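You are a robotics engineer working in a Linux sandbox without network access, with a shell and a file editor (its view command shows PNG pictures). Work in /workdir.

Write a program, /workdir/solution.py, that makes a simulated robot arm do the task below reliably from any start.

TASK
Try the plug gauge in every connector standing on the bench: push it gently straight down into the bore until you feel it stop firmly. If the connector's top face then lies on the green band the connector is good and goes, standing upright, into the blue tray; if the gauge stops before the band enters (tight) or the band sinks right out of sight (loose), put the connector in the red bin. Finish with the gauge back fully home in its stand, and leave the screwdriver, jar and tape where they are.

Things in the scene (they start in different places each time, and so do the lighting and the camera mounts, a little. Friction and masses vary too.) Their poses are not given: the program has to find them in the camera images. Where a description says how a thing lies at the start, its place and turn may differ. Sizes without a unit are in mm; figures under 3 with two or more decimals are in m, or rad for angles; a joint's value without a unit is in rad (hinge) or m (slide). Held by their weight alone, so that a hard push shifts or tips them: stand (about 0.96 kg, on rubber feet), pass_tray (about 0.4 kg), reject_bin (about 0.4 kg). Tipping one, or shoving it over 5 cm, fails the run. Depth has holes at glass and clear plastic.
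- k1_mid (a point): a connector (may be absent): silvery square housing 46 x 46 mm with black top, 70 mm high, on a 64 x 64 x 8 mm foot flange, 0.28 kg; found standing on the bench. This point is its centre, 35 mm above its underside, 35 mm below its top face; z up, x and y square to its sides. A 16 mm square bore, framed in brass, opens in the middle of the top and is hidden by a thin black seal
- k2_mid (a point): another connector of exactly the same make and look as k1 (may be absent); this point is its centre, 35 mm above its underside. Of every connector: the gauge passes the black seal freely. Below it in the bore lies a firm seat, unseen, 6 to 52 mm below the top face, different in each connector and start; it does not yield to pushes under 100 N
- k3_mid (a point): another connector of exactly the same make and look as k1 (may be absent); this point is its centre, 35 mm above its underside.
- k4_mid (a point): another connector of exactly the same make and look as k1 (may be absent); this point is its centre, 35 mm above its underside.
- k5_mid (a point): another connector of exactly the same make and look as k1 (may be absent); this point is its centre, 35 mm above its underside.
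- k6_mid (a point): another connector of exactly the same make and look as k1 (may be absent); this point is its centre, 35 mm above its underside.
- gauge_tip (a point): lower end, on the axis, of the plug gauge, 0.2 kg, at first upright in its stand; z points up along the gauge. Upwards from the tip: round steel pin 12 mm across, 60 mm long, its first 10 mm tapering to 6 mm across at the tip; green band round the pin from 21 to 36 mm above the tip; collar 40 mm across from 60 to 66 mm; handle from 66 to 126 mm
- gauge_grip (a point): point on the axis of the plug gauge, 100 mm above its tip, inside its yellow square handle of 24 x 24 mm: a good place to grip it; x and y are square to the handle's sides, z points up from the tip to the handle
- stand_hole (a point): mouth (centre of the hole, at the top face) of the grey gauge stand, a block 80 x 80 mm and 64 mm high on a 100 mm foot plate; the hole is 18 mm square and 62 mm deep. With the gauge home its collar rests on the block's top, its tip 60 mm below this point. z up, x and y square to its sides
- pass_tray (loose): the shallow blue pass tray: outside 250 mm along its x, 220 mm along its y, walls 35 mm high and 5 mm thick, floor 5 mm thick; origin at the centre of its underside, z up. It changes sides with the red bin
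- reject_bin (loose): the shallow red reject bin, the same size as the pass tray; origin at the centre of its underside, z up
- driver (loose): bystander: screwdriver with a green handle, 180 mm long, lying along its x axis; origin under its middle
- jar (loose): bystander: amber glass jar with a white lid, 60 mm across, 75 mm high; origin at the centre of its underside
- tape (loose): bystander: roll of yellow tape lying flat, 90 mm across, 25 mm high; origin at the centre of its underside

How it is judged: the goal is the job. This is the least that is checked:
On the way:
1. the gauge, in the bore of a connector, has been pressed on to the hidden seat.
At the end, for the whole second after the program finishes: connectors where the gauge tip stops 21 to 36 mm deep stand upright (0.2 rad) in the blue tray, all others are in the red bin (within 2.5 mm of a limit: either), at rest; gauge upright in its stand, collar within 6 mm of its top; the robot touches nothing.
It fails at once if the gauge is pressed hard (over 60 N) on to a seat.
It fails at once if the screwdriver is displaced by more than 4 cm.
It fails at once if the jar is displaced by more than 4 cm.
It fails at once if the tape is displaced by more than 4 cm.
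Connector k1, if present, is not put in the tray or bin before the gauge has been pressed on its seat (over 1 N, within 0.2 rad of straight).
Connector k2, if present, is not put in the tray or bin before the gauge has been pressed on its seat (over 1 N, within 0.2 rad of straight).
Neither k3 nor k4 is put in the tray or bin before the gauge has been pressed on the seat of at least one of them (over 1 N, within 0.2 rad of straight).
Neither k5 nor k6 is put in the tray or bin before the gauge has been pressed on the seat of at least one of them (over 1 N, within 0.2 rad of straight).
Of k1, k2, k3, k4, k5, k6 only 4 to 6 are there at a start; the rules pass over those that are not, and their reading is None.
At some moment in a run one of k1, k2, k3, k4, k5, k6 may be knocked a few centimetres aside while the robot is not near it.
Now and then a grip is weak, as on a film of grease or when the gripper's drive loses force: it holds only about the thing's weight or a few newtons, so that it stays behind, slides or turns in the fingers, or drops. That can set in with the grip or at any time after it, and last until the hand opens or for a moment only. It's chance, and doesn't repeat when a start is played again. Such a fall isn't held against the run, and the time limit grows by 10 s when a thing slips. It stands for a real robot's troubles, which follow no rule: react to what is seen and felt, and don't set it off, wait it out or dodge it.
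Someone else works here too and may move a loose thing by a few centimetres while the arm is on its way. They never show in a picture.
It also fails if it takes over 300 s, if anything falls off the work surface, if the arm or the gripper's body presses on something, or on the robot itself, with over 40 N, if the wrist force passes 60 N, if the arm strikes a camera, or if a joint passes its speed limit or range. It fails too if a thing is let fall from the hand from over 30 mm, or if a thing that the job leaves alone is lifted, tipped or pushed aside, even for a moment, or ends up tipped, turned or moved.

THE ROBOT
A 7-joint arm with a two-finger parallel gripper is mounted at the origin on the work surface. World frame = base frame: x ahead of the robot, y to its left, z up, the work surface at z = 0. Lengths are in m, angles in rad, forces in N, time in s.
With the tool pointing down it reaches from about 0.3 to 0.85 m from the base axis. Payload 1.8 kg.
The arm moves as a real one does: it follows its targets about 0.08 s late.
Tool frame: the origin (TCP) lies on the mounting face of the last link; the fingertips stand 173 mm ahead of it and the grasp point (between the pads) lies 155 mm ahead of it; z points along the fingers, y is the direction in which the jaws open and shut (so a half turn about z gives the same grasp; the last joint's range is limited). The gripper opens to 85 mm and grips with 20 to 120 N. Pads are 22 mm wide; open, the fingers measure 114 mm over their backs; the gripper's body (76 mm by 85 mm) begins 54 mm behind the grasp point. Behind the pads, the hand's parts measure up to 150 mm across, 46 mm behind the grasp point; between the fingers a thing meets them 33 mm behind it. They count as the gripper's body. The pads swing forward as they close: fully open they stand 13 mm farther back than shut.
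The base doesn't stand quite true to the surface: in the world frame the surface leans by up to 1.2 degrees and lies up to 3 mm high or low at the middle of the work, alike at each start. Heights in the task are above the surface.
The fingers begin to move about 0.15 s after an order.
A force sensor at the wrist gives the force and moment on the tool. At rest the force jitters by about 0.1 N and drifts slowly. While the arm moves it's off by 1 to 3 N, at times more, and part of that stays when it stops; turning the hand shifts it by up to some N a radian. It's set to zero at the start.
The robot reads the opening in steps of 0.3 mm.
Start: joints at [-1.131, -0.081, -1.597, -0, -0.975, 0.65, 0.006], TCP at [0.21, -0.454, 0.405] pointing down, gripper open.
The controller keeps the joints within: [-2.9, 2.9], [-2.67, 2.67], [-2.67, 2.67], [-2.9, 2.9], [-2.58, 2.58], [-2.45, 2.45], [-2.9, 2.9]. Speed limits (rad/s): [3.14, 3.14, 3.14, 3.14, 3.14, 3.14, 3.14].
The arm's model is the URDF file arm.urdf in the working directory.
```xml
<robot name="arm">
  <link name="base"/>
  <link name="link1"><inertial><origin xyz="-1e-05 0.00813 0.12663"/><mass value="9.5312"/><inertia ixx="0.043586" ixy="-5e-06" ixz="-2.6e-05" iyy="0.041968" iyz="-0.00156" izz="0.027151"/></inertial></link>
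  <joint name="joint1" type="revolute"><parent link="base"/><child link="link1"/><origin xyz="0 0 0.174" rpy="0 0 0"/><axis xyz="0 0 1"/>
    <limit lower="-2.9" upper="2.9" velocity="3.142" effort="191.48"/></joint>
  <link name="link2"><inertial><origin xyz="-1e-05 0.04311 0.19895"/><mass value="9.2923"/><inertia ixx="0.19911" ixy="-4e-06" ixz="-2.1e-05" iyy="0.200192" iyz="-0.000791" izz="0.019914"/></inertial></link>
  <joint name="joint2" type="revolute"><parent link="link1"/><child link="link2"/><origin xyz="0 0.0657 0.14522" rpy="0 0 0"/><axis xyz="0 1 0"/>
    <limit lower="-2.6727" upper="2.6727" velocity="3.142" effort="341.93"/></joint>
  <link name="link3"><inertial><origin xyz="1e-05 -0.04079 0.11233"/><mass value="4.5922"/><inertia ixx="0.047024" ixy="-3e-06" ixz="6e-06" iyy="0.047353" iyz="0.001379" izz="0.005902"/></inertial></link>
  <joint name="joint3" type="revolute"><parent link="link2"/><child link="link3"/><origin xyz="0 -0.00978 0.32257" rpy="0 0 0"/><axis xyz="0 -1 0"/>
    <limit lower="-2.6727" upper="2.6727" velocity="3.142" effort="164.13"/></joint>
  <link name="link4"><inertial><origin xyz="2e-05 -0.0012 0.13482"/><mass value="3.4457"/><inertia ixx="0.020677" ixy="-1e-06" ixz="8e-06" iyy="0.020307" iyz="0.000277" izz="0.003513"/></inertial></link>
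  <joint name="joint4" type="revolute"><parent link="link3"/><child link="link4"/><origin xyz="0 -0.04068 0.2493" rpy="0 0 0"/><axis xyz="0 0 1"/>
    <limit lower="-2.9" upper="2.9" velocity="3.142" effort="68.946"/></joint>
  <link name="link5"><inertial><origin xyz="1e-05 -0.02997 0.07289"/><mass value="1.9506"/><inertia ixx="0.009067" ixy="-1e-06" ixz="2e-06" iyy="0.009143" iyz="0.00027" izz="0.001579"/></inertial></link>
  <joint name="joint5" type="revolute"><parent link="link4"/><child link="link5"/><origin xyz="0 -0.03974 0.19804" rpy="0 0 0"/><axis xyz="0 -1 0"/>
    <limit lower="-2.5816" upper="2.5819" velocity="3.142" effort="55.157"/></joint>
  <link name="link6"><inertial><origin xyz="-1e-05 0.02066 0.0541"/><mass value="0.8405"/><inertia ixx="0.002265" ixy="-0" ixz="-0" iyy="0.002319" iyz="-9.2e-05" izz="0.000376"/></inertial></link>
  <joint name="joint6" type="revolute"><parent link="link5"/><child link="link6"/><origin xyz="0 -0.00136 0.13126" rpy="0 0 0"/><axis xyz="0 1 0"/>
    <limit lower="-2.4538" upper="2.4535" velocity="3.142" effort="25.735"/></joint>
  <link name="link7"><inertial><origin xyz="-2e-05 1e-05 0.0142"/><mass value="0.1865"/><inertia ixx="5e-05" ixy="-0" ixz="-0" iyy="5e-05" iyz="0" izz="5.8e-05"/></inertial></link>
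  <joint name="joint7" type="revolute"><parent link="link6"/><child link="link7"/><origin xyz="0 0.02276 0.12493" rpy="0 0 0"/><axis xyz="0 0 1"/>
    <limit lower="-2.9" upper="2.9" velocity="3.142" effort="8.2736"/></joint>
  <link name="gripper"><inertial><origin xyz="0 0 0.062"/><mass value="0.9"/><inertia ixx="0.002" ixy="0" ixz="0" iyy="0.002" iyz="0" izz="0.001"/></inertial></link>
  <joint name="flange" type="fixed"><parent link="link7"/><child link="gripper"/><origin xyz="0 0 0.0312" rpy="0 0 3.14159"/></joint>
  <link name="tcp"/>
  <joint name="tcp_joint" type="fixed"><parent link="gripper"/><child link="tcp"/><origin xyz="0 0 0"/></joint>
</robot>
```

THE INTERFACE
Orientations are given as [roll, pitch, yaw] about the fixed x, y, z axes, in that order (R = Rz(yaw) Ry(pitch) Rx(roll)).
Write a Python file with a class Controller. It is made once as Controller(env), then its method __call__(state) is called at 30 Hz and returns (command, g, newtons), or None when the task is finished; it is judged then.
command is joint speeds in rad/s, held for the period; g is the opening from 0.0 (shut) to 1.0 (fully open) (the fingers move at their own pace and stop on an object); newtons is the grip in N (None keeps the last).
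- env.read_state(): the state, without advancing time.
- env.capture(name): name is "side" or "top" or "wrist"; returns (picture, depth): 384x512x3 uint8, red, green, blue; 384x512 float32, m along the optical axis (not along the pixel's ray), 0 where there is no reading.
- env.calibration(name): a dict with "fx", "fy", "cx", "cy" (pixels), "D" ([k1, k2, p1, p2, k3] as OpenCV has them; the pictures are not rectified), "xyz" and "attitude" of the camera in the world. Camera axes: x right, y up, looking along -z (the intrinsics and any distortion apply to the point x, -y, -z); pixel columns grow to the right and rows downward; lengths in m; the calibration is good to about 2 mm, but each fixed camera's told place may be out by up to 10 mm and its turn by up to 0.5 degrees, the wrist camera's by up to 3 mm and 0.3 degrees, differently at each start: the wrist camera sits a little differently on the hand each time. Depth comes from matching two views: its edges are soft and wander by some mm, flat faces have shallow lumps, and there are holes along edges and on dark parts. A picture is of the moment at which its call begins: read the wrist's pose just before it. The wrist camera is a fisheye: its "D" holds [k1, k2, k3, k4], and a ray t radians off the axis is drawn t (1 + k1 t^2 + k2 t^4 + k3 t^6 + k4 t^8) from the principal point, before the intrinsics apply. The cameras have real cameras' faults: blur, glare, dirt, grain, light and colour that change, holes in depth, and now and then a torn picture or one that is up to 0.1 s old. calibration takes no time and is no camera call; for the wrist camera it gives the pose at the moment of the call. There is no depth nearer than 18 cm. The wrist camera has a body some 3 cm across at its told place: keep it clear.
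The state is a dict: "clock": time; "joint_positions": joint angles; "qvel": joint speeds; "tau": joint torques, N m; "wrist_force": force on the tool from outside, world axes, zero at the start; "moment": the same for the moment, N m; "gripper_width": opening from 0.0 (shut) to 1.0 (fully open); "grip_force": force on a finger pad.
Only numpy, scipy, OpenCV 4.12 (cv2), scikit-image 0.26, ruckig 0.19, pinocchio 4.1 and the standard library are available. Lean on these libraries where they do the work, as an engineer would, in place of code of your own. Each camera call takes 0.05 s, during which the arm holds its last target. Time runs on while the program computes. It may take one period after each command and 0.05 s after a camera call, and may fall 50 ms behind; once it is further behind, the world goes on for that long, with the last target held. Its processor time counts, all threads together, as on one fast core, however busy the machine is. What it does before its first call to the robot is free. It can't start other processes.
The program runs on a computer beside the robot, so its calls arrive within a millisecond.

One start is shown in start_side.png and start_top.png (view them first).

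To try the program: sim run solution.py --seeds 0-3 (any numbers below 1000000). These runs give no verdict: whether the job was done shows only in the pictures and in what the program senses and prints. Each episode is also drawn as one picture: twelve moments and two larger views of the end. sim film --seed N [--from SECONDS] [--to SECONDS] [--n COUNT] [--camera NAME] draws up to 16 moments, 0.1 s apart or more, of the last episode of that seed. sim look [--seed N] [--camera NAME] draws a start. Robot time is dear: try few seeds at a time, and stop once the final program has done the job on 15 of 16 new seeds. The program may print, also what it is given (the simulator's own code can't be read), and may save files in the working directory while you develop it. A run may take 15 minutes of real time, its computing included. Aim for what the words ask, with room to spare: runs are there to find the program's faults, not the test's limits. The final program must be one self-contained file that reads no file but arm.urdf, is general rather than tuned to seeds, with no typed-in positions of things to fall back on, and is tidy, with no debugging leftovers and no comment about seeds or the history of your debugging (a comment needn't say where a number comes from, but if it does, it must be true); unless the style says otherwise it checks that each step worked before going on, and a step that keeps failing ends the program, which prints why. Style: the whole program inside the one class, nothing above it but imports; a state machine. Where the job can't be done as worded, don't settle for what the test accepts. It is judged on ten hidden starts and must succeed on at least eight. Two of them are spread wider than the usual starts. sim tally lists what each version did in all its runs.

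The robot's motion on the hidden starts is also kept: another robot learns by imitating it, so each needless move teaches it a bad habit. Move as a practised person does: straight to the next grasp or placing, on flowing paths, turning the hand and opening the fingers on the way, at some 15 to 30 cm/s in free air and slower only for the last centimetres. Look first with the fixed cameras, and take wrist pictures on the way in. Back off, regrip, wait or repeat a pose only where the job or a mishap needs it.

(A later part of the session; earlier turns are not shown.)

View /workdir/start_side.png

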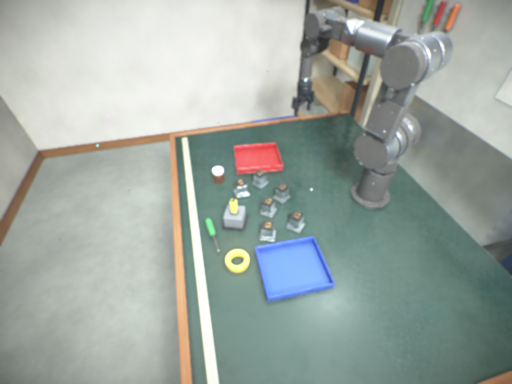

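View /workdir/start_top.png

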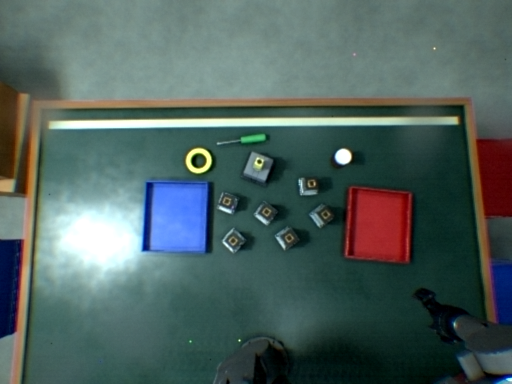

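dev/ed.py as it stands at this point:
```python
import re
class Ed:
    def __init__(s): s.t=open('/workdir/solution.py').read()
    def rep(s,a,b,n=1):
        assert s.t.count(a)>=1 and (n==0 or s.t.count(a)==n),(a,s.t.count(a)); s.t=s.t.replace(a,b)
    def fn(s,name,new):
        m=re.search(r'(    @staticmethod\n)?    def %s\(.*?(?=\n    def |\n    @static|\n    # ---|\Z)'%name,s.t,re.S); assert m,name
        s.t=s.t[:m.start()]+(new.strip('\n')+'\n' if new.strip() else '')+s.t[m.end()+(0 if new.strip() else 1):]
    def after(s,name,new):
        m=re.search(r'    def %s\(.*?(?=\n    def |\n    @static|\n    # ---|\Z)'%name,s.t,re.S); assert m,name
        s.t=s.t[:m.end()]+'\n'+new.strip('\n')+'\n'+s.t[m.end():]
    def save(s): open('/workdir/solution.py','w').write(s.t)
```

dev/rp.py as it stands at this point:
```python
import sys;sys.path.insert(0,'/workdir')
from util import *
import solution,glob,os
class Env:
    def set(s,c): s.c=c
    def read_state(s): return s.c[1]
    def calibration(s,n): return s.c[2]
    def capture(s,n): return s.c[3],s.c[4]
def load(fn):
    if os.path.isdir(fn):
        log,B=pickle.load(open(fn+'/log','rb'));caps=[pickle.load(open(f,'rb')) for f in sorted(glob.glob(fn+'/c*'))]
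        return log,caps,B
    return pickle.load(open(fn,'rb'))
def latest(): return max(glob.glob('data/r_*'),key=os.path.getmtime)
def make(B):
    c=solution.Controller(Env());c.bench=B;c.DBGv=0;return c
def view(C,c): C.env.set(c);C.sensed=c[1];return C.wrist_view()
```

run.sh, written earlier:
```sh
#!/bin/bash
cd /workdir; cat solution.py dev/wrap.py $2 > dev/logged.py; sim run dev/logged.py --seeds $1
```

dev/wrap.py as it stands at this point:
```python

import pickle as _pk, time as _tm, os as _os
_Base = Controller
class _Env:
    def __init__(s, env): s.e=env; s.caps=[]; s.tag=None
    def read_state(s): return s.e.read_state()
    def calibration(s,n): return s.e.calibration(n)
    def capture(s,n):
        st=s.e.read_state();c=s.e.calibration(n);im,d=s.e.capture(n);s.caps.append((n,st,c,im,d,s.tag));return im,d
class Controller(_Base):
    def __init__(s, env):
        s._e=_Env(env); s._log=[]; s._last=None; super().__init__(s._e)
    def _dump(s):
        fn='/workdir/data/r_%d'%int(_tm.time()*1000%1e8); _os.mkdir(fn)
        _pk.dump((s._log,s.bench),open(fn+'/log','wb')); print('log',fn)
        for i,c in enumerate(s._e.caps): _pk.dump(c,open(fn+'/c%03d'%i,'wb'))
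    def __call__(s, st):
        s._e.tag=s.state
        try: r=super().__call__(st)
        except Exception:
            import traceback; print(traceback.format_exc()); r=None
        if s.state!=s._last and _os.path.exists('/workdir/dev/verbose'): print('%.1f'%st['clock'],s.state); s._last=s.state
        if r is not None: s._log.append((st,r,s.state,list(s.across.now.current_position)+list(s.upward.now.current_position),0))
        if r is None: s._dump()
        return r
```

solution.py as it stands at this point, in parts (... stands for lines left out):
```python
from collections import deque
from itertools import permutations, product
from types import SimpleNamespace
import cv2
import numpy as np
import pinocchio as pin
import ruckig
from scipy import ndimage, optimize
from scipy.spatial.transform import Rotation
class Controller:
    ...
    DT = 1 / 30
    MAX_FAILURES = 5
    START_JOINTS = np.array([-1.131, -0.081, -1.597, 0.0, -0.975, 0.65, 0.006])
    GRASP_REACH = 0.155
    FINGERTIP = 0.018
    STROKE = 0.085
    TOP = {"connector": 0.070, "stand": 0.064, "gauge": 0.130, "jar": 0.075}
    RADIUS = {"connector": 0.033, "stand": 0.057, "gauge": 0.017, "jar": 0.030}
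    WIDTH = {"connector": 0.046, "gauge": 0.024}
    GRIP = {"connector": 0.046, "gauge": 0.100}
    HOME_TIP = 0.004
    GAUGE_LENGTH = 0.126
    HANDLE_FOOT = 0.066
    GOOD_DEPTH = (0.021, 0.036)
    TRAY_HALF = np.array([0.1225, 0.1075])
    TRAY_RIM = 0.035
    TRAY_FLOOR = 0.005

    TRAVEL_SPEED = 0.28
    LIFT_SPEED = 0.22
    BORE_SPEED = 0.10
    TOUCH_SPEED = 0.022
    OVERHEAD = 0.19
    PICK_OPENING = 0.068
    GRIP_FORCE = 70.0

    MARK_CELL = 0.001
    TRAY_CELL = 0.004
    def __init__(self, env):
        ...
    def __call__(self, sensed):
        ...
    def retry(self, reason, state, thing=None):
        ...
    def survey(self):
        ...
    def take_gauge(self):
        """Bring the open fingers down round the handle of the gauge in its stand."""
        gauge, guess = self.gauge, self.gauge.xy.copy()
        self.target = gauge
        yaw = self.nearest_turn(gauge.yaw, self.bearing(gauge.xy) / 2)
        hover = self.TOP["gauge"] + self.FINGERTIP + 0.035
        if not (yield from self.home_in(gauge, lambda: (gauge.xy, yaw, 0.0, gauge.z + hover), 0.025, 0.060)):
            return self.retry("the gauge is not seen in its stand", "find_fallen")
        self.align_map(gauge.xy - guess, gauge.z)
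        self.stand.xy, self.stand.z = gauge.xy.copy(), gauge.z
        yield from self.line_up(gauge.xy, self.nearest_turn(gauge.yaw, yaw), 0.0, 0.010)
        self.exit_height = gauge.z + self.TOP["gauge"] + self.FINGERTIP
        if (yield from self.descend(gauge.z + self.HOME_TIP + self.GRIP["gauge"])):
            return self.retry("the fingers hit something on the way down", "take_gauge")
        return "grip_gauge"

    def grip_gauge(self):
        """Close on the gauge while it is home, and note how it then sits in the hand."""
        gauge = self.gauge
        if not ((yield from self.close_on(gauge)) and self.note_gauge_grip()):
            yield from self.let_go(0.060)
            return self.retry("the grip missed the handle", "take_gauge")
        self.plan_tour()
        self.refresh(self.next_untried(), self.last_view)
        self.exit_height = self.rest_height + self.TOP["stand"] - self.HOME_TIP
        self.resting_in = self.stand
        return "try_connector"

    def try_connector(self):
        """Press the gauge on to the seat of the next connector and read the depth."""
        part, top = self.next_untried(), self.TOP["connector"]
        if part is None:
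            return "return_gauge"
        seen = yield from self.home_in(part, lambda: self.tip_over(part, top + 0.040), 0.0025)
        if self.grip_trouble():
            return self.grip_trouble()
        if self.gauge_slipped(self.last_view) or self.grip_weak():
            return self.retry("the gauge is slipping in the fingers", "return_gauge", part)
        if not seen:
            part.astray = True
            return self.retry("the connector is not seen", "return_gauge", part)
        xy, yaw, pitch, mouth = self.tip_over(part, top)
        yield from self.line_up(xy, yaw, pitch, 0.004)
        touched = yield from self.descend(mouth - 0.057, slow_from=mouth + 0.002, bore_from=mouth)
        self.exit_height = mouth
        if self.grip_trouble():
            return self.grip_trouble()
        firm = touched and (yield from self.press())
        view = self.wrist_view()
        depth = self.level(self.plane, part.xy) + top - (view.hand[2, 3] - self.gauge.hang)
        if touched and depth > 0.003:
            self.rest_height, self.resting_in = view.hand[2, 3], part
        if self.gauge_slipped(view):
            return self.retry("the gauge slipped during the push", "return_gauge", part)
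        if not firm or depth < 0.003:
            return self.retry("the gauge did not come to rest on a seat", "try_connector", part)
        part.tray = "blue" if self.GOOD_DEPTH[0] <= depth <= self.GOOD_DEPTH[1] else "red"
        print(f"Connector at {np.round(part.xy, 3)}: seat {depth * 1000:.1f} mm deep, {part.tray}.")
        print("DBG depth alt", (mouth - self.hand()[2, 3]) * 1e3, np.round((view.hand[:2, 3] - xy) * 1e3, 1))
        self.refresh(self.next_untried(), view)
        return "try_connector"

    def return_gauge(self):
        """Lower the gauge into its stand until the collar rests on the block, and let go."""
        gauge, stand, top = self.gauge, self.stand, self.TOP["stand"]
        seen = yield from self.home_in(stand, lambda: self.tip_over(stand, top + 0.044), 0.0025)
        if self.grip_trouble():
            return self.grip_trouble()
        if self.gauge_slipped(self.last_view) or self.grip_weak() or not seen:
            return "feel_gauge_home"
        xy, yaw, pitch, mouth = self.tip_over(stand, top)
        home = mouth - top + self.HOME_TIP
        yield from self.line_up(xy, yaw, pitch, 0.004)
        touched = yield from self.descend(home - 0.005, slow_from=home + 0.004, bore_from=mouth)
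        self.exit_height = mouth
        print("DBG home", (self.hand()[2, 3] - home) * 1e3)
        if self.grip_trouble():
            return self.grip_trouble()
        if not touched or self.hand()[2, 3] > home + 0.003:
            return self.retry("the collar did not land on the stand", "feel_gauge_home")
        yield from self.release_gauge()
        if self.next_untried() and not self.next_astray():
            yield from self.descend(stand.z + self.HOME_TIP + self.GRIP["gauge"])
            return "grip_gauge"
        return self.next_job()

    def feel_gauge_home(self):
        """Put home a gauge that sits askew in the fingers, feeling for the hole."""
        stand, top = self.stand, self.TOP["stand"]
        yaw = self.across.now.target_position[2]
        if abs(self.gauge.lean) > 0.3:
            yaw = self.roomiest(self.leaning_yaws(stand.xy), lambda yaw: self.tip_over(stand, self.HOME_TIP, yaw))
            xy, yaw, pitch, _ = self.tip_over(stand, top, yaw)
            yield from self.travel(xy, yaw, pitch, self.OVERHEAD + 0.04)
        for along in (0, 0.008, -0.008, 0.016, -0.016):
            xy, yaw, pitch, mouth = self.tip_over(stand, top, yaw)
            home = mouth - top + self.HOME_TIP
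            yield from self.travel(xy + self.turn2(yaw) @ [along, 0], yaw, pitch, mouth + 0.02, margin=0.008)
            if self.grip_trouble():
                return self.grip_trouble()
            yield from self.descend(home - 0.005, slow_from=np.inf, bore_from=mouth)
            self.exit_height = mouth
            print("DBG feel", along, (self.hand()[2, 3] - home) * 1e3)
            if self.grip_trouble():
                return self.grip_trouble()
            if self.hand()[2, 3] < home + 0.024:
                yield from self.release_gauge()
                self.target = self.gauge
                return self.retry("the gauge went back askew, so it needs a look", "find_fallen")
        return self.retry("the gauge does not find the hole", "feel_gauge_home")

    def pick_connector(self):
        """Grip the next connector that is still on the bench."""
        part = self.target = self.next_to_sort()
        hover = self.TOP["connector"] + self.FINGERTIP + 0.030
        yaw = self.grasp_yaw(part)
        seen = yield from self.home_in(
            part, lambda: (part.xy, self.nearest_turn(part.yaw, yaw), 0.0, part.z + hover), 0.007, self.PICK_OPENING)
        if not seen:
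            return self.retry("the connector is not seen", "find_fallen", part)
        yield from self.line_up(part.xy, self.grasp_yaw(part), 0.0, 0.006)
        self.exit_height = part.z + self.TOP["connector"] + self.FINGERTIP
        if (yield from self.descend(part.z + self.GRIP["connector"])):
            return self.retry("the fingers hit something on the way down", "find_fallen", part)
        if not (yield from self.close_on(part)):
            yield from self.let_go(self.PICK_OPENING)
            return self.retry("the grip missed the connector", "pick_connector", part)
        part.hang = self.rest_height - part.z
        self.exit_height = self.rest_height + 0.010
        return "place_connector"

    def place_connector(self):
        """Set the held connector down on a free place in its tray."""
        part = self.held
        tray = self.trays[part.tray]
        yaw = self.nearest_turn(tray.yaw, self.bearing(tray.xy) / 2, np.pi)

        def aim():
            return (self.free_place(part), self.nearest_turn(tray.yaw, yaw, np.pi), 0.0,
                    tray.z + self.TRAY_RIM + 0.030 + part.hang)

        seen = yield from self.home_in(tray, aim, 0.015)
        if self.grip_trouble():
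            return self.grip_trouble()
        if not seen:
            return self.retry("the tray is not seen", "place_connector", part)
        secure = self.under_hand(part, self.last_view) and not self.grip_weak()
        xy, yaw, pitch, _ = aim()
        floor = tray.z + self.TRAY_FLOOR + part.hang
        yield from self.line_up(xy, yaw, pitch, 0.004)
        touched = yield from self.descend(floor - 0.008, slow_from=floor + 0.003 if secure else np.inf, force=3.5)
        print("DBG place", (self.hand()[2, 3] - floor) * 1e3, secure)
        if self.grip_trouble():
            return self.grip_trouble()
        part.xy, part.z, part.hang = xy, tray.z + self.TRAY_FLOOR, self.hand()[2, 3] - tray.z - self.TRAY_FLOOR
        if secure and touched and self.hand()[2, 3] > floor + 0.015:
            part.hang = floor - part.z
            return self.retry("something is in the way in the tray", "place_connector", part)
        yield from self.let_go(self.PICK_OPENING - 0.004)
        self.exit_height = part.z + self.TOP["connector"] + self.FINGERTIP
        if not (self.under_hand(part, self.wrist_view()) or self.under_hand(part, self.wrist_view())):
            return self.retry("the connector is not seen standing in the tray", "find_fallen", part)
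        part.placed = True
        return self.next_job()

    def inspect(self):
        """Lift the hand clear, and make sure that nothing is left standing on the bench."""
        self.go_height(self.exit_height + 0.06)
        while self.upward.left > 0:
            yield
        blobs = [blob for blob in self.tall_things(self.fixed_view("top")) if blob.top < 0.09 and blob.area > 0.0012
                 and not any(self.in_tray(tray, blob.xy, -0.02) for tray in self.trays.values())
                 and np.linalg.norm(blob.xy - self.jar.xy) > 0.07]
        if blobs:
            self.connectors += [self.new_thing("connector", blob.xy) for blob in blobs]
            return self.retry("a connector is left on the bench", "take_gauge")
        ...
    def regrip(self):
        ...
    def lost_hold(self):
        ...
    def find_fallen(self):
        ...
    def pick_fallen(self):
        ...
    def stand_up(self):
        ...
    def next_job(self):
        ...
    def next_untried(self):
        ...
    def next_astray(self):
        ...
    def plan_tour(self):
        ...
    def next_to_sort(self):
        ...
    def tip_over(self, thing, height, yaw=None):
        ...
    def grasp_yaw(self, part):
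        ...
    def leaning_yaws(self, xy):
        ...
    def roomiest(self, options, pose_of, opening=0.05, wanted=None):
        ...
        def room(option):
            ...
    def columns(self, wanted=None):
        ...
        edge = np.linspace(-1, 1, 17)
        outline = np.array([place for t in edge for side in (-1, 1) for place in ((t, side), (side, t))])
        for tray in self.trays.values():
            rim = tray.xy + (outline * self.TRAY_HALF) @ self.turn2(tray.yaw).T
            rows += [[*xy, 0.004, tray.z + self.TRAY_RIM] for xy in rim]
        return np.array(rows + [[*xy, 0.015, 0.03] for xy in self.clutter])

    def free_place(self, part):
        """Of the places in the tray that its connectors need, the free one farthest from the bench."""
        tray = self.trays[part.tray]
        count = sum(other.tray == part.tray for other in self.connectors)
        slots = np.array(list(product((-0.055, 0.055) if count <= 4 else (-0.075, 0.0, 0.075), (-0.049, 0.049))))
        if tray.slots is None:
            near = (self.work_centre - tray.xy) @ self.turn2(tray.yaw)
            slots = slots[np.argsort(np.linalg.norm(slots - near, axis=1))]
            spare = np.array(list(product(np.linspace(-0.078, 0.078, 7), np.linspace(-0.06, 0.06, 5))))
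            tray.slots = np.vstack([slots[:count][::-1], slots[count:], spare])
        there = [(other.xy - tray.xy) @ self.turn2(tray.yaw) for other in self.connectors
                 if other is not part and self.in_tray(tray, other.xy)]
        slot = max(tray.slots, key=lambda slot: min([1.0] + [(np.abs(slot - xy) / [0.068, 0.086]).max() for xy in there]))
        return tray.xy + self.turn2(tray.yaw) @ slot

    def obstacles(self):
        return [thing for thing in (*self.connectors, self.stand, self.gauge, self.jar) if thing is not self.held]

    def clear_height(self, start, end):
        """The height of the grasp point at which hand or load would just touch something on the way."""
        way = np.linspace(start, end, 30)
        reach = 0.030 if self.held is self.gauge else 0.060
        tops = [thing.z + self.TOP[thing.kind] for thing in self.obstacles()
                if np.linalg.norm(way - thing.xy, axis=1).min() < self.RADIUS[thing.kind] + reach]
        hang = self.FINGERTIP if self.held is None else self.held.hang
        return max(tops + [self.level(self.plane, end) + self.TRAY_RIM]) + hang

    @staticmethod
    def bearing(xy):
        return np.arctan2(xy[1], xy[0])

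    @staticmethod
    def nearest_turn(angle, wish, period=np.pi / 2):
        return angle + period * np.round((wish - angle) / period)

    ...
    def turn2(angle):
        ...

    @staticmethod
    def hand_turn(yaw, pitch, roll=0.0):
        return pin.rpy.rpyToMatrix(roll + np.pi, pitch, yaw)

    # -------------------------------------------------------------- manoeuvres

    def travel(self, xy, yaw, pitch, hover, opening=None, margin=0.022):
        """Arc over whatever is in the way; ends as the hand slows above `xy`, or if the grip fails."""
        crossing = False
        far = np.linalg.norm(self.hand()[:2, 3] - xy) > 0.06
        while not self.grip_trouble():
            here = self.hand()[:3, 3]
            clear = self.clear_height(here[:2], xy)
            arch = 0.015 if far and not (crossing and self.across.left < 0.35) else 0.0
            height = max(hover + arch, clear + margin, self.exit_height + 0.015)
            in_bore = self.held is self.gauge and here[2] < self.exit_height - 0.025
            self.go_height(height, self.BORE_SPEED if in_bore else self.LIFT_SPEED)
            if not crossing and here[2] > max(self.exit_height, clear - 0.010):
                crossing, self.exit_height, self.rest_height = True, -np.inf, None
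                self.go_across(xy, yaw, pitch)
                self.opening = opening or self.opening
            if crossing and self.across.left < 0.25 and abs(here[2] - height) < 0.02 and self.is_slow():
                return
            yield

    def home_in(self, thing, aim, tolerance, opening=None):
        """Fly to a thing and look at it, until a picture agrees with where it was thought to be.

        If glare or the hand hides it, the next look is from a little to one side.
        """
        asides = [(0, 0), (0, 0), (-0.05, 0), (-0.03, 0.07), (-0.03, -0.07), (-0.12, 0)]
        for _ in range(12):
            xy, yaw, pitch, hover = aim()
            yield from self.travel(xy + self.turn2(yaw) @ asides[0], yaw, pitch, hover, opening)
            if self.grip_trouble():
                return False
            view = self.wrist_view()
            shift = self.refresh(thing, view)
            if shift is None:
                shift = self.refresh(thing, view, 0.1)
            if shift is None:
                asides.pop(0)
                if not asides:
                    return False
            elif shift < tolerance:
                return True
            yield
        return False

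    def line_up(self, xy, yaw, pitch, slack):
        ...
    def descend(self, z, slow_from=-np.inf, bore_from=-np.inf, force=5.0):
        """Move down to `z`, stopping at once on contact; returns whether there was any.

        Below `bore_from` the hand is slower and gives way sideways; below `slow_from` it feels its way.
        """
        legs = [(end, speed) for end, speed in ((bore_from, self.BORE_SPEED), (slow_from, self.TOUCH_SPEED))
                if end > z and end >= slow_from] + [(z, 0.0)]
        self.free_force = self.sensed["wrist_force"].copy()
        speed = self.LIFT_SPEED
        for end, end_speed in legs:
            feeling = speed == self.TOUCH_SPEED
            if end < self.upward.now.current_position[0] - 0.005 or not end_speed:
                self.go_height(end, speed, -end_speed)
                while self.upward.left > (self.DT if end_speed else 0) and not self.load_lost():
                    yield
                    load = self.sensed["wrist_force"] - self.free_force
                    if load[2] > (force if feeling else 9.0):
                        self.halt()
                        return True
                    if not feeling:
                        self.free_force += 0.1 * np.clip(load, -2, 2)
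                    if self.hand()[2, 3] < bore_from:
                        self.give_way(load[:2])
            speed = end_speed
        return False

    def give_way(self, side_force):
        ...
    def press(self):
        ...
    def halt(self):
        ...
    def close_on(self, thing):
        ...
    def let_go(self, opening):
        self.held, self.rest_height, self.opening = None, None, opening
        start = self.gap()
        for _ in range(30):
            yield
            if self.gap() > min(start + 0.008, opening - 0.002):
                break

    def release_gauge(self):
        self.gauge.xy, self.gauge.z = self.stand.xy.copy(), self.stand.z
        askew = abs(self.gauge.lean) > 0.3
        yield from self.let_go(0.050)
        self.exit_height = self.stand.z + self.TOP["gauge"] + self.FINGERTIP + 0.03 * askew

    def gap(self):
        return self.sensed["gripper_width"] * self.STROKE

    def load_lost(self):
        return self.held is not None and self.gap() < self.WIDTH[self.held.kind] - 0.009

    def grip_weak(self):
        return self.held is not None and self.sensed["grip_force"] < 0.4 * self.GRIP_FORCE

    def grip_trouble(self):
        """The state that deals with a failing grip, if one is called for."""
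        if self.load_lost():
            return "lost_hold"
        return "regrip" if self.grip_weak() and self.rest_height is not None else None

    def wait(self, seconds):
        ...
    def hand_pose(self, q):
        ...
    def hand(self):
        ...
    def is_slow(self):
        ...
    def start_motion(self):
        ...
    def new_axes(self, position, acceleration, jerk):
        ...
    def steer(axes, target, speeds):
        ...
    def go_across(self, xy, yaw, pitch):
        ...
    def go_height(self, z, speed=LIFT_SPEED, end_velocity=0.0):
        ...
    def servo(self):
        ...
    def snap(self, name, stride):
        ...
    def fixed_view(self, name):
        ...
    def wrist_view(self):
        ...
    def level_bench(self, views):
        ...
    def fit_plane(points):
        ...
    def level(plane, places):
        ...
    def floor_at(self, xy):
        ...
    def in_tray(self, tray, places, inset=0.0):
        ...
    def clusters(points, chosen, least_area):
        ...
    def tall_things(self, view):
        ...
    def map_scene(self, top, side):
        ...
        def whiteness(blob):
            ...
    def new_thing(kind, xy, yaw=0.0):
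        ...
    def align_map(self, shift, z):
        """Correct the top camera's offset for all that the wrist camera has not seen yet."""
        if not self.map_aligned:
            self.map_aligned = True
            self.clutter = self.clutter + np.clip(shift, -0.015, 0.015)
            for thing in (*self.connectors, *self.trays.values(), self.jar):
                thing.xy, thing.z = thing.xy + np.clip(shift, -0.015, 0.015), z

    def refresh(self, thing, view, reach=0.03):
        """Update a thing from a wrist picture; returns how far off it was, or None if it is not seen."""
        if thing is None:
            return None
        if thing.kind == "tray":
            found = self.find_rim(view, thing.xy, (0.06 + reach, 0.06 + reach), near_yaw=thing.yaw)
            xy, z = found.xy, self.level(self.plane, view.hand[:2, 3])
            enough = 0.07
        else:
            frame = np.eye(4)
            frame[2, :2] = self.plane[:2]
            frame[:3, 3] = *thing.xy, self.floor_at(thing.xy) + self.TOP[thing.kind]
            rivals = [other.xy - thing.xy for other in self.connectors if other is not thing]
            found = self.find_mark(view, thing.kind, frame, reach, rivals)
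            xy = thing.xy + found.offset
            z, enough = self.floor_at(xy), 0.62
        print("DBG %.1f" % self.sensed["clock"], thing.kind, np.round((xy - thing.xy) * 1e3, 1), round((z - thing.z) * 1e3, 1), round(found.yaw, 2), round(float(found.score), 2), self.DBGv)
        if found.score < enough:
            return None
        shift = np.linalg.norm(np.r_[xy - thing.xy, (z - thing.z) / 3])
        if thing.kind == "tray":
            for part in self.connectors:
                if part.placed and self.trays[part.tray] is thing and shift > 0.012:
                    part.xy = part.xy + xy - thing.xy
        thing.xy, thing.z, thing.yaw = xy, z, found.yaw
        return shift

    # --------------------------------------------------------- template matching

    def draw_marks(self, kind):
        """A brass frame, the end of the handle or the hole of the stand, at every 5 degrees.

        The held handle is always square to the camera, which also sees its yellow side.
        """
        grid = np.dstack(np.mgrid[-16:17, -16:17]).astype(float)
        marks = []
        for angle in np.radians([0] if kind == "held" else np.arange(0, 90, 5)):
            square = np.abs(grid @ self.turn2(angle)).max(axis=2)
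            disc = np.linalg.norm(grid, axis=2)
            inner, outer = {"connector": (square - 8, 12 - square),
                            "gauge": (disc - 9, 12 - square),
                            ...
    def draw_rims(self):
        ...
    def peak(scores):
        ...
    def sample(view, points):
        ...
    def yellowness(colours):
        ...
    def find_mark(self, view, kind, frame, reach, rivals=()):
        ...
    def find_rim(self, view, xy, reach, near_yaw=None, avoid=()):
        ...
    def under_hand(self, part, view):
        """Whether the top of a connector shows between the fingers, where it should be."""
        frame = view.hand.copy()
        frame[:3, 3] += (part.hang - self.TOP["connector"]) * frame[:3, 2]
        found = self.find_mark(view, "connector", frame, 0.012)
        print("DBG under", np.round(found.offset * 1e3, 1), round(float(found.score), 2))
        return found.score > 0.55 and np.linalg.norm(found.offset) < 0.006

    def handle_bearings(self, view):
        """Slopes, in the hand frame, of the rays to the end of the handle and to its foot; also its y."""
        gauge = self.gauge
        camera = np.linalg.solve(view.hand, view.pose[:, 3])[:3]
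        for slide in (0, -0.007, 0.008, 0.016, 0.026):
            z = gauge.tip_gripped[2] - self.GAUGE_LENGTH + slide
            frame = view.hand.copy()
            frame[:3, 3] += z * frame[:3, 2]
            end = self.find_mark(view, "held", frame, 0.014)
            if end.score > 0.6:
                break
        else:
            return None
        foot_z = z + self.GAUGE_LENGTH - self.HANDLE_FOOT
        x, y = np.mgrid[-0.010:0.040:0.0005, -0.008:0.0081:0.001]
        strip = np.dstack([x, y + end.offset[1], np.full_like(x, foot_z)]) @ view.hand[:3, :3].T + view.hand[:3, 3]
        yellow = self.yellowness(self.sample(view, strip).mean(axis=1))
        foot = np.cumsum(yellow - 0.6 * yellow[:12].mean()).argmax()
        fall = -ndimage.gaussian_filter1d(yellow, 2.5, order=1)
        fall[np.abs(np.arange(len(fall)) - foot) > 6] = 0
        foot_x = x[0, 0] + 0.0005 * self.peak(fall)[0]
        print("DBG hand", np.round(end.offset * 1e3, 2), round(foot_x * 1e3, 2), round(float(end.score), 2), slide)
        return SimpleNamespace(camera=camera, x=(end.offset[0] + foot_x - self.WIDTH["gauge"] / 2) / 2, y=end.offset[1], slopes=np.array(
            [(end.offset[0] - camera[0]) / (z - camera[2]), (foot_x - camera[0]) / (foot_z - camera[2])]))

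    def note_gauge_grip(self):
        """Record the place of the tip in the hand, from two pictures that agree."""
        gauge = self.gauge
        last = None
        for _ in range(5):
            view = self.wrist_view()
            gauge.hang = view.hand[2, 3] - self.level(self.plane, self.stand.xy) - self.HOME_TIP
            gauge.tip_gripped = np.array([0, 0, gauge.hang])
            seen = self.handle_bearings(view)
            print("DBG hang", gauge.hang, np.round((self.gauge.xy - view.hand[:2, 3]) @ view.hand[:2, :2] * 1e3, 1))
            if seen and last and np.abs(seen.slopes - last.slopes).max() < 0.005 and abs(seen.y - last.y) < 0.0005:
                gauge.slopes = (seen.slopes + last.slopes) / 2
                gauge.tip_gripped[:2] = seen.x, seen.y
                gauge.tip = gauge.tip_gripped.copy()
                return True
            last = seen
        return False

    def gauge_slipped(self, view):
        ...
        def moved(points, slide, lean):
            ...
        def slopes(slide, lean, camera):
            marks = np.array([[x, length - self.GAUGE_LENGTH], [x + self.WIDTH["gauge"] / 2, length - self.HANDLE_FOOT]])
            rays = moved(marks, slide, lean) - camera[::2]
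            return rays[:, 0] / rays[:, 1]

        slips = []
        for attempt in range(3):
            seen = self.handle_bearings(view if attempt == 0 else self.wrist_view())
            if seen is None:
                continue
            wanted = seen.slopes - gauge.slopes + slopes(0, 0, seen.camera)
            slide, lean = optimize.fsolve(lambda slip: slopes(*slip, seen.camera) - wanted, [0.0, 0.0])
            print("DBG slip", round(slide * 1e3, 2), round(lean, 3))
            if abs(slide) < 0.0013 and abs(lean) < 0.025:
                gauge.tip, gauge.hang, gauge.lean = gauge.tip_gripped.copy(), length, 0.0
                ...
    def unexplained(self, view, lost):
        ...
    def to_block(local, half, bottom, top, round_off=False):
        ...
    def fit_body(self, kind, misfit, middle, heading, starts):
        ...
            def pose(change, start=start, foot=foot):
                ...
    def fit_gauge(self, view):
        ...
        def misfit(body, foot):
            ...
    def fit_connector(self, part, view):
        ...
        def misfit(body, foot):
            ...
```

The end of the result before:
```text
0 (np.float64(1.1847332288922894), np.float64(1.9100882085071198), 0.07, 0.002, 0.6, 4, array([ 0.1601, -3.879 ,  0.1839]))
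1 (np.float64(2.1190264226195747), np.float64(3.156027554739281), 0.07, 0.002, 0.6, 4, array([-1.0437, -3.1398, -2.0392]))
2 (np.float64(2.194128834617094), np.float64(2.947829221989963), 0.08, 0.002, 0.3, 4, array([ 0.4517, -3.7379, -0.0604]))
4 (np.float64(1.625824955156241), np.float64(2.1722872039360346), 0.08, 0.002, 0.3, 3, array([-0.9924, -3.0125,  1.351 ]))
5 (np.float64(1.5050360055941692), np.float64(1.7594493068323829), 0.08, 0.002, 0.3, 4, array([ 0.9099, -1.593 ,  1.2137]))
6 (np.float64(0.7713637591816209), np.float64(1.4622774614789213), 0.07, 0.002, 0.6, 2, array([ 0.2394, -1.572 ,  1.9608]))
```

```bash
cd /workdir; cat > dev/e5.py <<'E'
from ed import *
e=Ed()
e.fn('return_gauge','''
    def return_gauge(self):
        """Lower the gauge into its stand until the collar rests on the block."""
        stand, top = self.stand, self.TOP["stand"]
        seen = yield from self.home_in(stand, lambda: self.tip_over(stand, top + 0.044), 0.0025)
        if self.grip_trouble():
            return self.grip_trouble()
        if self.gauge_slipped(self.last_view) or self.grip_weak() or not seen:
            return "feel_gauge_home"
        xy, yaw, pitch, mouth = self.tip_over(stand, top)
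        home = mouth - top + self.HOME_TIP
        yield from self.line_up(xy, yaw, pitch, 0.004)
        yield from self.descend(mouth - 0.006, slow_from=mouth + 0.002, end_speed=self.TOUCH_SPEED)
        yield from self.descend(home - 0.005, slow_from=home + 0.004, bore_from=np.inf)
        self.exit_height = mouth
        print("DBG home", (self.hand()[2, 3] - home) * 1e3)
        if self.grip_trouble():
            return self.grip_trouble()
        if self.hand()[2, 3] > home + 0.005:
            return self.retry("the collar did not land on the stand", "feel_gauge_home")
        return "release_gauge"
'''.replace('''        yield from self.descend(mouth - 0.006, slow_from=mouth + 0.002, end_speed=self.TOUCH_SPEED)
''','').replace('bore_from=np.inf','bore_from=mouth'))
e.fn('feel_gauge_home','''
    def feel_gauge_home(self):
        """Put home a gauge that sits askew in the fingers, feeling for the hole."""
        stand, top = self.stand, self.TOP["stand"]
        yaw = self.across.now.target_position[2]
        if abs(self.gauge.lean) > 0.3:
            yaw = self.roomiest(self.leaning_yaws(stand.xy), lambda yaw: self.tip_over(stand, self.HOME_TIP, yaw))
            xy, yaw, pitch, _ = self.tip_over(stand, top, yaw)
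            yield from self.travel(xy, yaw, pitch, self.OVERHEAD + 0.03)
        xy, yaw, pitch, mouth = self.tip_over(stand, top, yaw)
        home = mouth - top + self.HOME_TIP
        for along in (0, 0.008, -0.008, 0.016, -0.016):
            yield from self.travel(xy + self.turn2(yaw) @ [along, 0], yaw, pitch, mouth + 0.02, margin=0.008)
            if not self.grip_trouble():
                yield from self.descend(home - 0.005, slow_from=np.inf, bore_from=mouth)
            self.exit_height = max(mouth, self.hand()[2, 3] + 0.003)
            print("DBG feel", along, (self.hand()[2, 3] - home) * 1e3)
            if self.grip_trouble():
                return self.grip_trouble()
            if self.hand()[2, 3] < home + 0.024:
                return "release_gauge"
        return self.retry("the gauge does not find the hole", "feel_gauge_home")
''')
e.fn('release_gauge','')
e.after('feel_gauge_home','''
    def release_gauge(self):
        """Let go of the gauge in its stand, and see that it is home."""
        gauge, stand = self.gauge, self.stand
        gauge.xy, gauge.z = stand.xy.copy(), stand.z
        self.target, askew = gauge, abs(gauge.lean) > 0.1
        yield from self.let_go(0.050)
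        self.exit_height = stand.z + self.TOP["gauge"] + self.FINGERTIP + 0.03 * askew
        if askew or not (self.gauge_home(self.wrist_view()) or self.gauge_home(self.wrist_view())):
            return self.retry("the gauge needs a look from above", "find_fallen")
        if self.next_untried() and not self.next_astray():
            yield from self.line_up(stand.xy, self.across.now.target_position[2], 0.0, 0.001)
            yield from self.descend(stand.z + self.HOME_TIP + self.GRIP["gauge"])
            return "grip_gauge"
        return self.next_job()
''')
e.after('under_hand','''
    def gauge_home(self, view):
        """Whether the end of the handle shows where it is with the collar on the stand."""
        frame = view.hand.copy()
        frame[:3, 3] = *self.stand.xy, self.stand.z + self.TOP["gauge"]
        found = self.find_mark(view, "held", frame, 0.012)
        print("DBG athome", np.round(found.offset * 1e3, 1), round(float(found.score), 2))
        return found.score > 0.55 and np.abs(found.offset).max() < 0.006
''')
e.fn('place_connector','''
    def place_connector(self):
        """Set the held connector down on a free place in its tray."""
        part = self.held
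        tray = self.trays[part.tray]
        yaw = self.nearest_turn(tray.yaw, self.bearing(tray.xy) / 2, np.pi)

        def aim():
            return (self.free_place(part), self.nearest_turn(tray.yaw, yaw, np.pi), 0.0,
                    tray.z + self.TRAY_RIM + 0.035 + part.hang)

        seen = yield from self.home_in(tray, aim, 0.015)
        if self.grip_trouble():
            return self.grip_trouble()
        if not seen:
            return self.retry("the tray is not seen", "place_connector", part)
        secure = self.under_hand(part, self.last_view) and not self.grip_weak()
        xy, yaw, pitch, _ = aim()
        floor = tray.z + self.TRAY_FLOOR + part.hang
        yield from self.line_up(xy, yaw, pitch, 0.004)
        if secure and tray.hidden:
            # A connector that is not where it was put may be right below.
            tops = floor + self.TOP["connector"]
            if (yield from self.descend(tops - 0.006, slow_from=tops + 0.003)):
                tray.hidden[0].xy, self.exit_height = xy, tops + 0.010
                return self.retry("another connector is in the way", "place_connector", part)
        touched = yield from self.descend(floor - 0.008, slow_from=floor + 0.003 if secure else np.inf, force=3.5)
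        print("DBG place", (self.hand()[2, 3] - floor) * 1e3, secure, len(tray.hidden))
        if self.grip_trouble():
            return self.grip_trouble()
        as_planned = secure and touched and abs(self.hand()[2, 3] - floor) < 0.003
        part.xy, part.z, part.yaw = xy, tray.z + self.TRAY_FLOOR, yaw
        part.hang = self.hand()[2, 3] - part.z
        yield from self.let_go(self.PICK_OPENING - 0.004)
        self.exit_height = part.z + self.TOP["connector"] + self.FINGERTIP
        if not (as_planned or self.under_hand(part, self.wrist_view())):
            return self.retry("the connector is not seen standing in the tray", "find_fallen", part)
        part.placed = True
        return self.next_job()
''')
e.rep('found.score > 0.55 and np.linalg.norm(found.offset) < 0.006','found.score > 0.45 and np.linalg.norm(found.offset) < 0.005')
e.fn('free_place','''
    def free_place(self, part):
        """A free place in the connector's tray.

        The tray fills towards the robot, which keeps what is already in it in the wrist camera's view.
        """
        tray = self.trays[part.tray]
        axes = self.turn2(self.nearest_turn(tray.yaw, self.bearing(tray.xy) / 2, np.pi))
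        if tray.slots is None:
            count = sum(other.tray == part.tray for other in self.connectors)
            near = (self.work_centre - tray.xy) @ axes
            slots = sorted(product((-0.055, 0.055) if count <= 4 else (-0.075, 0.0, 0.075), (-0.049, 0.049)),
                           key=lambda slot: np.linalg.norm(slot - near))
            slots[:count] = sorted(slots[:count], key=lambda slot: (-slot[0], slot[1] * near[1]))
            tray.slots = np.array(slots + list(product(np.linspace(-0.078, 0.078, 7), np.linspace(-0.06, 0.06, 5))))
        room = np.zeros(len(tray.slots))
        for other in self.occupants(tray):
            half = 0.032 * np.abs(self.turn2(other.yaw - tray.yaw)[0]).sum()
            gaps = np.abs(tray.slots - (other.xy - tray.xy) @ axes) - half - [0.034, 0.050]
            room = np.minimum(room, gaps.max(axis=1))
        return tray.xy + axes @ tray.slots[room.argmax()]

    def occupants(self, tray):
        return [part for part in self.connectors if part is not self.held and self.in_tray(tray, part.xy)]
''')
e.fn('clear_height','''
    def clear_height(self, start, end):
        """The height of the grasp point at which hand or load might just touch something on the way.

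        Connectors and the jar are given a wide berth, as they may have been knocked aside.
        """
        way = np.linspace(start, end, 30)
        tops = [thing.z + self.TOP[thing.kind] for thing in self.obstacles()
                if np.linalg.norm(way - thing.xy, axis=1).min() < (0.085 if thing is self.gauge else 0.16)]
        hang = self.FINGERTIP if self.held is None else self.held.hang
        return max(tops + [self.level(self.plane, end) + self.TRAY_RIM]) + hang
''')
e.fn('travel','''
    def travel(self, xy, yaw, pitch, hover, opening=None, margin=0.022):
        """Arc over whatever is in the way; ends as the hand slows above `xy`, or if the grip fails."""
        crossing = False
        far = np.linalg.norm(self.hand()[:2, 3] - xy) > 0.06
        usual_force = self.sensed["wrist_force"].copy()
        while not self.grip_trouble():
            here = self.hand()[:3, 3]
            usual_force += 0.15 * (self.sensed["wrist_force"] - usual_force)
            if crossing and np.linalg.norm(self.sensed["wrist_force"] - usual_force) > 11.0:
                print(f"{self.sensed['clock']:.1f} s, {self.state}: the hand bumped into something; going higher")
                self.stop_across()
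                crossing, self.exit_height, hover = False, here[2] + 0.02, max(hover, here[2] + 0.04)
            clear = self.clear_height(here[:2], xy)
            arch = 0.015 if far and not (crossing and self.across.left < 0.35) else 0.0
            height = max(hover + arch, clear + margin, self.exit_height + 0.015)
            if self.rest_height is not None and here[2] < self.rest_height + 0.001:
                self.go_height(height, self.LIFT_OFF_SPEED)
            elif self.held is self.gauge and here[2] < self.exit_height - 0.025:
                self.go_height(height, self.BORE_SPEED)
            else:
                self.go_height(height)
            if not crossing and here[2] > max(self.exit_height, clear - 0.010):
                crossing, self.exit_height, self.rest_height = True, -np.inf, None
                self.go_across(xy, yaw, pitch)
                self.opening = opening or self.opening
            if crossing and self.across.left < 0.25 and abs(here[2] - height) < 0.02 and self.is_slow():
                return
            yield
''')
e.after('halt','''
    def stop_across(self):
        axes, xy = self.across.now, self.hand()[:2, 3]
        axes.current_position = [*xy, *axes.current_position[2:]]
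        axes.current_velocity = axes.current_acceleration = [0.0] * 5
        self.go_across(xy, *axes.current_position[2:4])
''')
e.rep('    TOUCH_SPEED','    LIFT_OFF_SPEED = 0.04\n    TOUCH_SPEED')
e.rep('''            shift = self.refresh(thing, view)
            if shift is None:
                shift = self.refresh(thing, view, 0.1)
''','''            shift = self.refresh_tray(thing, view) if thing.kind == "tray" else self.search(thing, view)
''')
e.fn('refresh','''
    def refresh(self, thing, view, reach=0.03):
        """Update a thing from a wrist picture; returns how far off it was, or None if it is not seen."""
        if thing is None:
            return None
        frame = np.eye(4)
        frame[2, :2] = self.plane[:2]
        frame[:3, 3] = *thing.xy, self.floor_at(thing.xy) + self.TOP[thing.kind]
        rivals = [other.xy - thing.xy for other in self.connectors if other is not thing and other is not self.held]
        found = self.find_mark(view, thing.kind, frame, reach, rivals)
        xy = thing.xy + found.offset
        z = self.floor_at(xy)
        print("DBG %.1f" % self.sensed["clock"], thing.kind, np.round((xy - thing.xy) * 1e3, 1), round((z - thing.z) * 1e3, 1), round(found.yaw, 2), round(float(found.score), 2), self.DBGv)
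        if found.score < (0.7 if thing is self.stand else 0.62):
            return None
        shift = np.linalg.norm(np.r_[found.offset, (z - thing.z) / 3])
        thing.xy, thing.z, thing.yaw = xy, z, found.yaw
        return shift

    def search(self, thing, view):
        """Refresh a thing, looking farther afield if it is not near its last place."""
        shift = self.refresh(thing, view)
        return self.refresh(thing, view, 0.1) if shift is None else shift

    def refresh_tray(self, tray, view):
        """Update a tray and the connectors in it; returns the largest shift, or None if it is not seen."""
        found = self.find_rim(view, tray.xy, (0.08, 0.08), near_yaw=tray.yaw)
        print("DBG %.1f" % self.sensed["clock"], "tray", np.round((found.xy - tray.xy) * 1e3, 1), round(found.yaw, 2), round(float(found.score), 2))
        if found.score < 0.07:
            return None
        inside, moved = self.occupants(tray), found.xy - tray.xy
        tray.xy, tray.z, tray.yaw = found.xy, self.level(self.plane, view.hand[:2, 3]), found.yaw
        shifts = [self.search(part, view) for part in inside]
        tray.hidden = [part for part, shift in zip(inside, shifts) if shift is None]
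        return max([np.linalg.norm(moved)] + [shift for shift in shifts if shift is not None])
''')
e.rep('''        foot = np.cumsum(yellow - 0.6 * yellow[:12].mean()).argmax()
        fall = -ndimage.gaussian_filter1d(yellow, 2.5, order=1)
        fall[np.abs(np.arange(len(fall)) - foot) > 6] = 0
''','''        foot = np.argmax(ndimage.gaussian_filter1d(yellow, 2.0) < 0.27 * yellow[:12].mean())
        fall = -ndimage.gaussian_filter1d(yellow, 2.0, order=1)
        fall[np.abs(np.arange(len(fall)) - foot + 1) > 4] = 0
''')
e.rep('''            if abs(slide) < 0.0013 and abs(lean) < 0.025:
''','''            if abs(seen.slopes[0] - gauge.slopes[0]) < 0.010 and abs(lean) < 0.05:
''')
e.rep('np.abs(seen.slopes - last.slopes).max() < 0.005','np.abs(seen.slopes - last.slopes).max() < 0.006')
e.save()
E
python dev/e5.py; python - <<'E'
import sys;sys.path.insert(0,'/workdir/dev')
import os;os.chdir('/workdir')
from rp import *
import io,contextlib,re
for fn in sorted(glob.glob('data/r_209*'))+['data/r_20899528']:
    log,caps,B=load(fn);C=make(B);C.gauge=C.new_thing('gauge',np.zeros(2));C.gauge.tip_gripped=np.array([0,0,.1]);o=[]
    for c in [c for c in caps[3:] if c[5] in('grip_gauge','try_connector','return_gauge')]:
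        with contextlib.redirect_stdout(io.StringIO()): s=C.handle_bearings(view(C,c))
        if s:o.append(s.slopes*[98,158])
    o=np.array(o);print(fn);print((o-o[0]).T.round(1))
E
cat > dev/brief.sh <<'E'
grep -vE "DBG (hand|hang|slip|press|depth|under|tray|fit|[0-9]+\.[0-9] |\[)|printed|drawn" | cut -c1-220
E
```

```bash
cd /workdir; time dev/run.sh 9-12 > out1.txt; sh dev/brief.sh < out1.txt
```

```text
data/r_20904868
[[ 0.   0.  -0.2 -0.3 -0.3 -0.3 -0.3 -0.4 -0.2 -0.3 -0.3 -0.4 -0.3 -0.3 -0.2 -0.3]
 [ 0.  -0.  -7.7 -7.4 -7.6  9.1 -7.4  0.3  9.1  0.  11.2  0.5  6.5  0.5  0.3  0.4]]
data/r_20908193
[[ 0.   0.   0.1  0.1  0.   0.1  0.   0.1  0.1 -0.  -0.   0.   0.2  0.8  0.2 -0.1]
 [ 0.  -0.   0.  -0.1 -0.1 -0.1 -0.1 -0.1 -0.2 -0.1 -0.3 -0.2 -0.3 -0.1 -0.2  0.1]]
data/r_20911247
[[ 0.  -0.  -0.2 -0.2 -0.1 -0.5 -0.3 -0.3 -0.3 -0.3 -0.4 -0.2 -0.3 -0.2 -0.2 -0.1 -0.1 -0.5 -0.1 -0.1]
 [ 0.   0.   0.1  0.2 -0.1  0.1  0.3  0.1  0.2  0.3  0.1  0.2 -0.   0.1 -0.1  0.  -0.1 -0.1 -0.3  0.1]]
data/r_20964182
[[ 0.  -0.1  1.5  1.2  1.3  1.2  2.2  1.3  1.4  1.3 -0.3 -0.2 -0.1 -0.3 -0.3 -0.3 -0.1 -0.2  1.4  1.7  1.5  1.7  1.6  1.8 -0.1 -0.4 -0.4 -0.4 -0.6 -0.3 -0.6 -0.3 -0.4 -0.7 -0.7 -0.7 -0.7 -0.7 -0.5
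  -0.5 -0.6]
 [ 0.  -0.1  1.5  1.5  1.6  1.6  1.6  1.9  1.8  1.5 -0.5 -0.3 -0.1 -0.1 -0.  -0.5 -0.5 -0.3 -0.3 -0.2  0.2  0.1 -0.1 -0.1 -0.6 -0.2 -0.2 -0.3 -0.3 -0.1  0.  -0.4 -0.4 -0.2 -0.3  0.  -0.1 -0.3  0.
  -0.2  0.1]]
data/r_20899528
[[ 0.  -0.   0.   0.  -0.1 -0.  -0.1  0.  -0.   0.  -0.  -0.  -0.  -0.   0.  -0.  -0. ]
 [ 0.   0.   0.  -0.1  0.   0.  -0.  -0.   0.   0.  -0.1  0.  -0.1  0.   0.1  0.1  0. ]]
```

```text
seed 9: ran (63.09 s, 0.16 s of it while the program computed)
  peaks (forces smoothed over 0.04 s; joint_speed as a share of its limit): {'wrist_N': 12.09, 'joint_speed': 0.55}; upsets: ['k1 was moved 22 mm at 10.1 s', 'k6 knocked at 43.2 s']
    Connector at [0.66  0.065]: seat 15.6 mm deep, red.
    10.8 s, try_connector: the gauge did not come to rest on a seat
    Connector at [0.547 0.193]: seat 23.8 mm deep, blue.
    Connector at [0.505 0.119]: seat 9.7 mm deep, red.
    Connector at [0.472 0.007]: seat 43.2 mm deep, red.
    DBG home -0.46163564060397455
    DBG athome [1.5 0.2] 0.91
    31.9 s, regrip: the grip went weak
    DBG place -0.17155905418854422 True 0
    DBG place -0.06667290497541084 True 0
    DBG place -0.15221459716055485 True 0
    57.1 s, regrip: the grip went weak
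    DBG place -0.08783747107606737 True 0
    Done: every connector is gauged and sorted, and the gauge is home.
    log /workdir/data/r_21130908
seed 10: ran (80.47 s, 0.18 s of it while the program computed)
  peaks (forces smoothed over 0.04 s; joint_speed as a share of its limit): {'wrist_N': 12.32, 'joint_speed': 0.5}; upsets: ['k4 knocked at 19.6 s']
    Connector at [ 0.616 -0.005]: seat 24.2 mm deep, blue.
    Connector at [0.473 0.143]: seat 13.5 mm deep, red.
    Connector at [ 0.498 -0.114]: seat 36.5 mm deep, red.
    23.1 s, try_connector: the gauge slipped during the push
    DBG home -0.21734487827154703
    DBG athome [0.8 0.1] 0.92
    Connector at [ 0.462 -0.215]: seat 18.1 mm deep, red.
    Connector at [ 0.551 -0.227]: seat 18.6 mm deep, red.
    DBG home 0.18584761978288067
    DBG athome [1.  0.1] 0.92
    DBG place 0.06188549180129871 True 0
    DBG place 0.010368188401582712 True 0
    DBG place -0.15384979629440299 True 0
    DBG place 0.06402655559876319 True 0
    DBG place -0.031627936267077106 True 0
    Done: every connector is gauged and sorted, and the gauge is home.
    log /workdir/data/r_21139476
seed 11: ran (81.62 s, 0.18 s of it while the program computed)
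  peaks (forces smoothed over 0.04 s; joint_speed as a share of its limit): {'wrist_N': 13.1, 'joint_speed': 0.56}; upsets: ['k5 knocked at 25.6 s']
    Connector at [ 0.641 -0.057]: seat 13.2 mm deep, red.
    Connector at [ 0.534 -0.058]: seat 19.4 mm deep, red.
    Connector at [ 0.511 -0.203]: seat 10.3 mm deep, red.
    Connector at [ 0.426 -0.103]: seat 37.6 mm deep, red.
    Connector at [0.434 0.   ]: seat 47.9 mm deep, red.
    Connector at [0.447 0.234]: seat 26.4 mm deep, blue.
    DBG home 0.1127090008217202
    DBG athome [1.3 0.3] 0.93
    DBG place -0.11237094177672657 True 0
    DBG place -0.06492669128172618 True 0
    DBG place 0.02397942036791445 True 0
    DBG place -0.5927952964996375 True 0
    DBG place -0.15485300507998845 True 0
    DBG place -0.14766561505720477 True 0
    Done: every connector is gauged and sorted, and the gauge is home.
    log /workdir/data/r_21138606
seed 12: ran (85.14 s, 0.17 s of it while the program computed)
  peaks (forces smoothed over 0.04 s; joint_speed as a share of its limit): {'wrist_N': 11.11, 'joint_speed': 0.29}; upsets: ['k2 knocked at 16.7 s']
    Connector at [ 0.605 -0.099]: seat 41.6 mm deep, red.
    Connector at [ 0.462 -0.197]: seat 43.1 mm deep, red.
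    Connector at [ 0.447 -0.043]: seat 12.7 mm deep, red.
    Connector at [0.453 0.099]: seat 42.4 mm deep, red.
    Connector at [0.574 0.127]: seat 15.9 mm deep, red.
    Connector at [0.624 0.007]: seat 37.0 mm deep, red.
    DBG home 0.21484589145159827
    DBG athome [1.4 0.7] 0.92
    DBG place 0.08620762767271722 True 0
    DBG place 0.03773073410821143 True 0
    DBG place 0.051939679256193805 True 0
    DBG place 5.435941503773336 True 0
    DBG place -0.11451630838479887 True 0
    DBG place -0.17536194482575818 True 0
    Done: every connector is gauged and sorted, and the gauge is home.
    log /workdir/data/r_21140514
4 run

real	0m52.928s
user	0m0.021s
sys	0m0.004s
```

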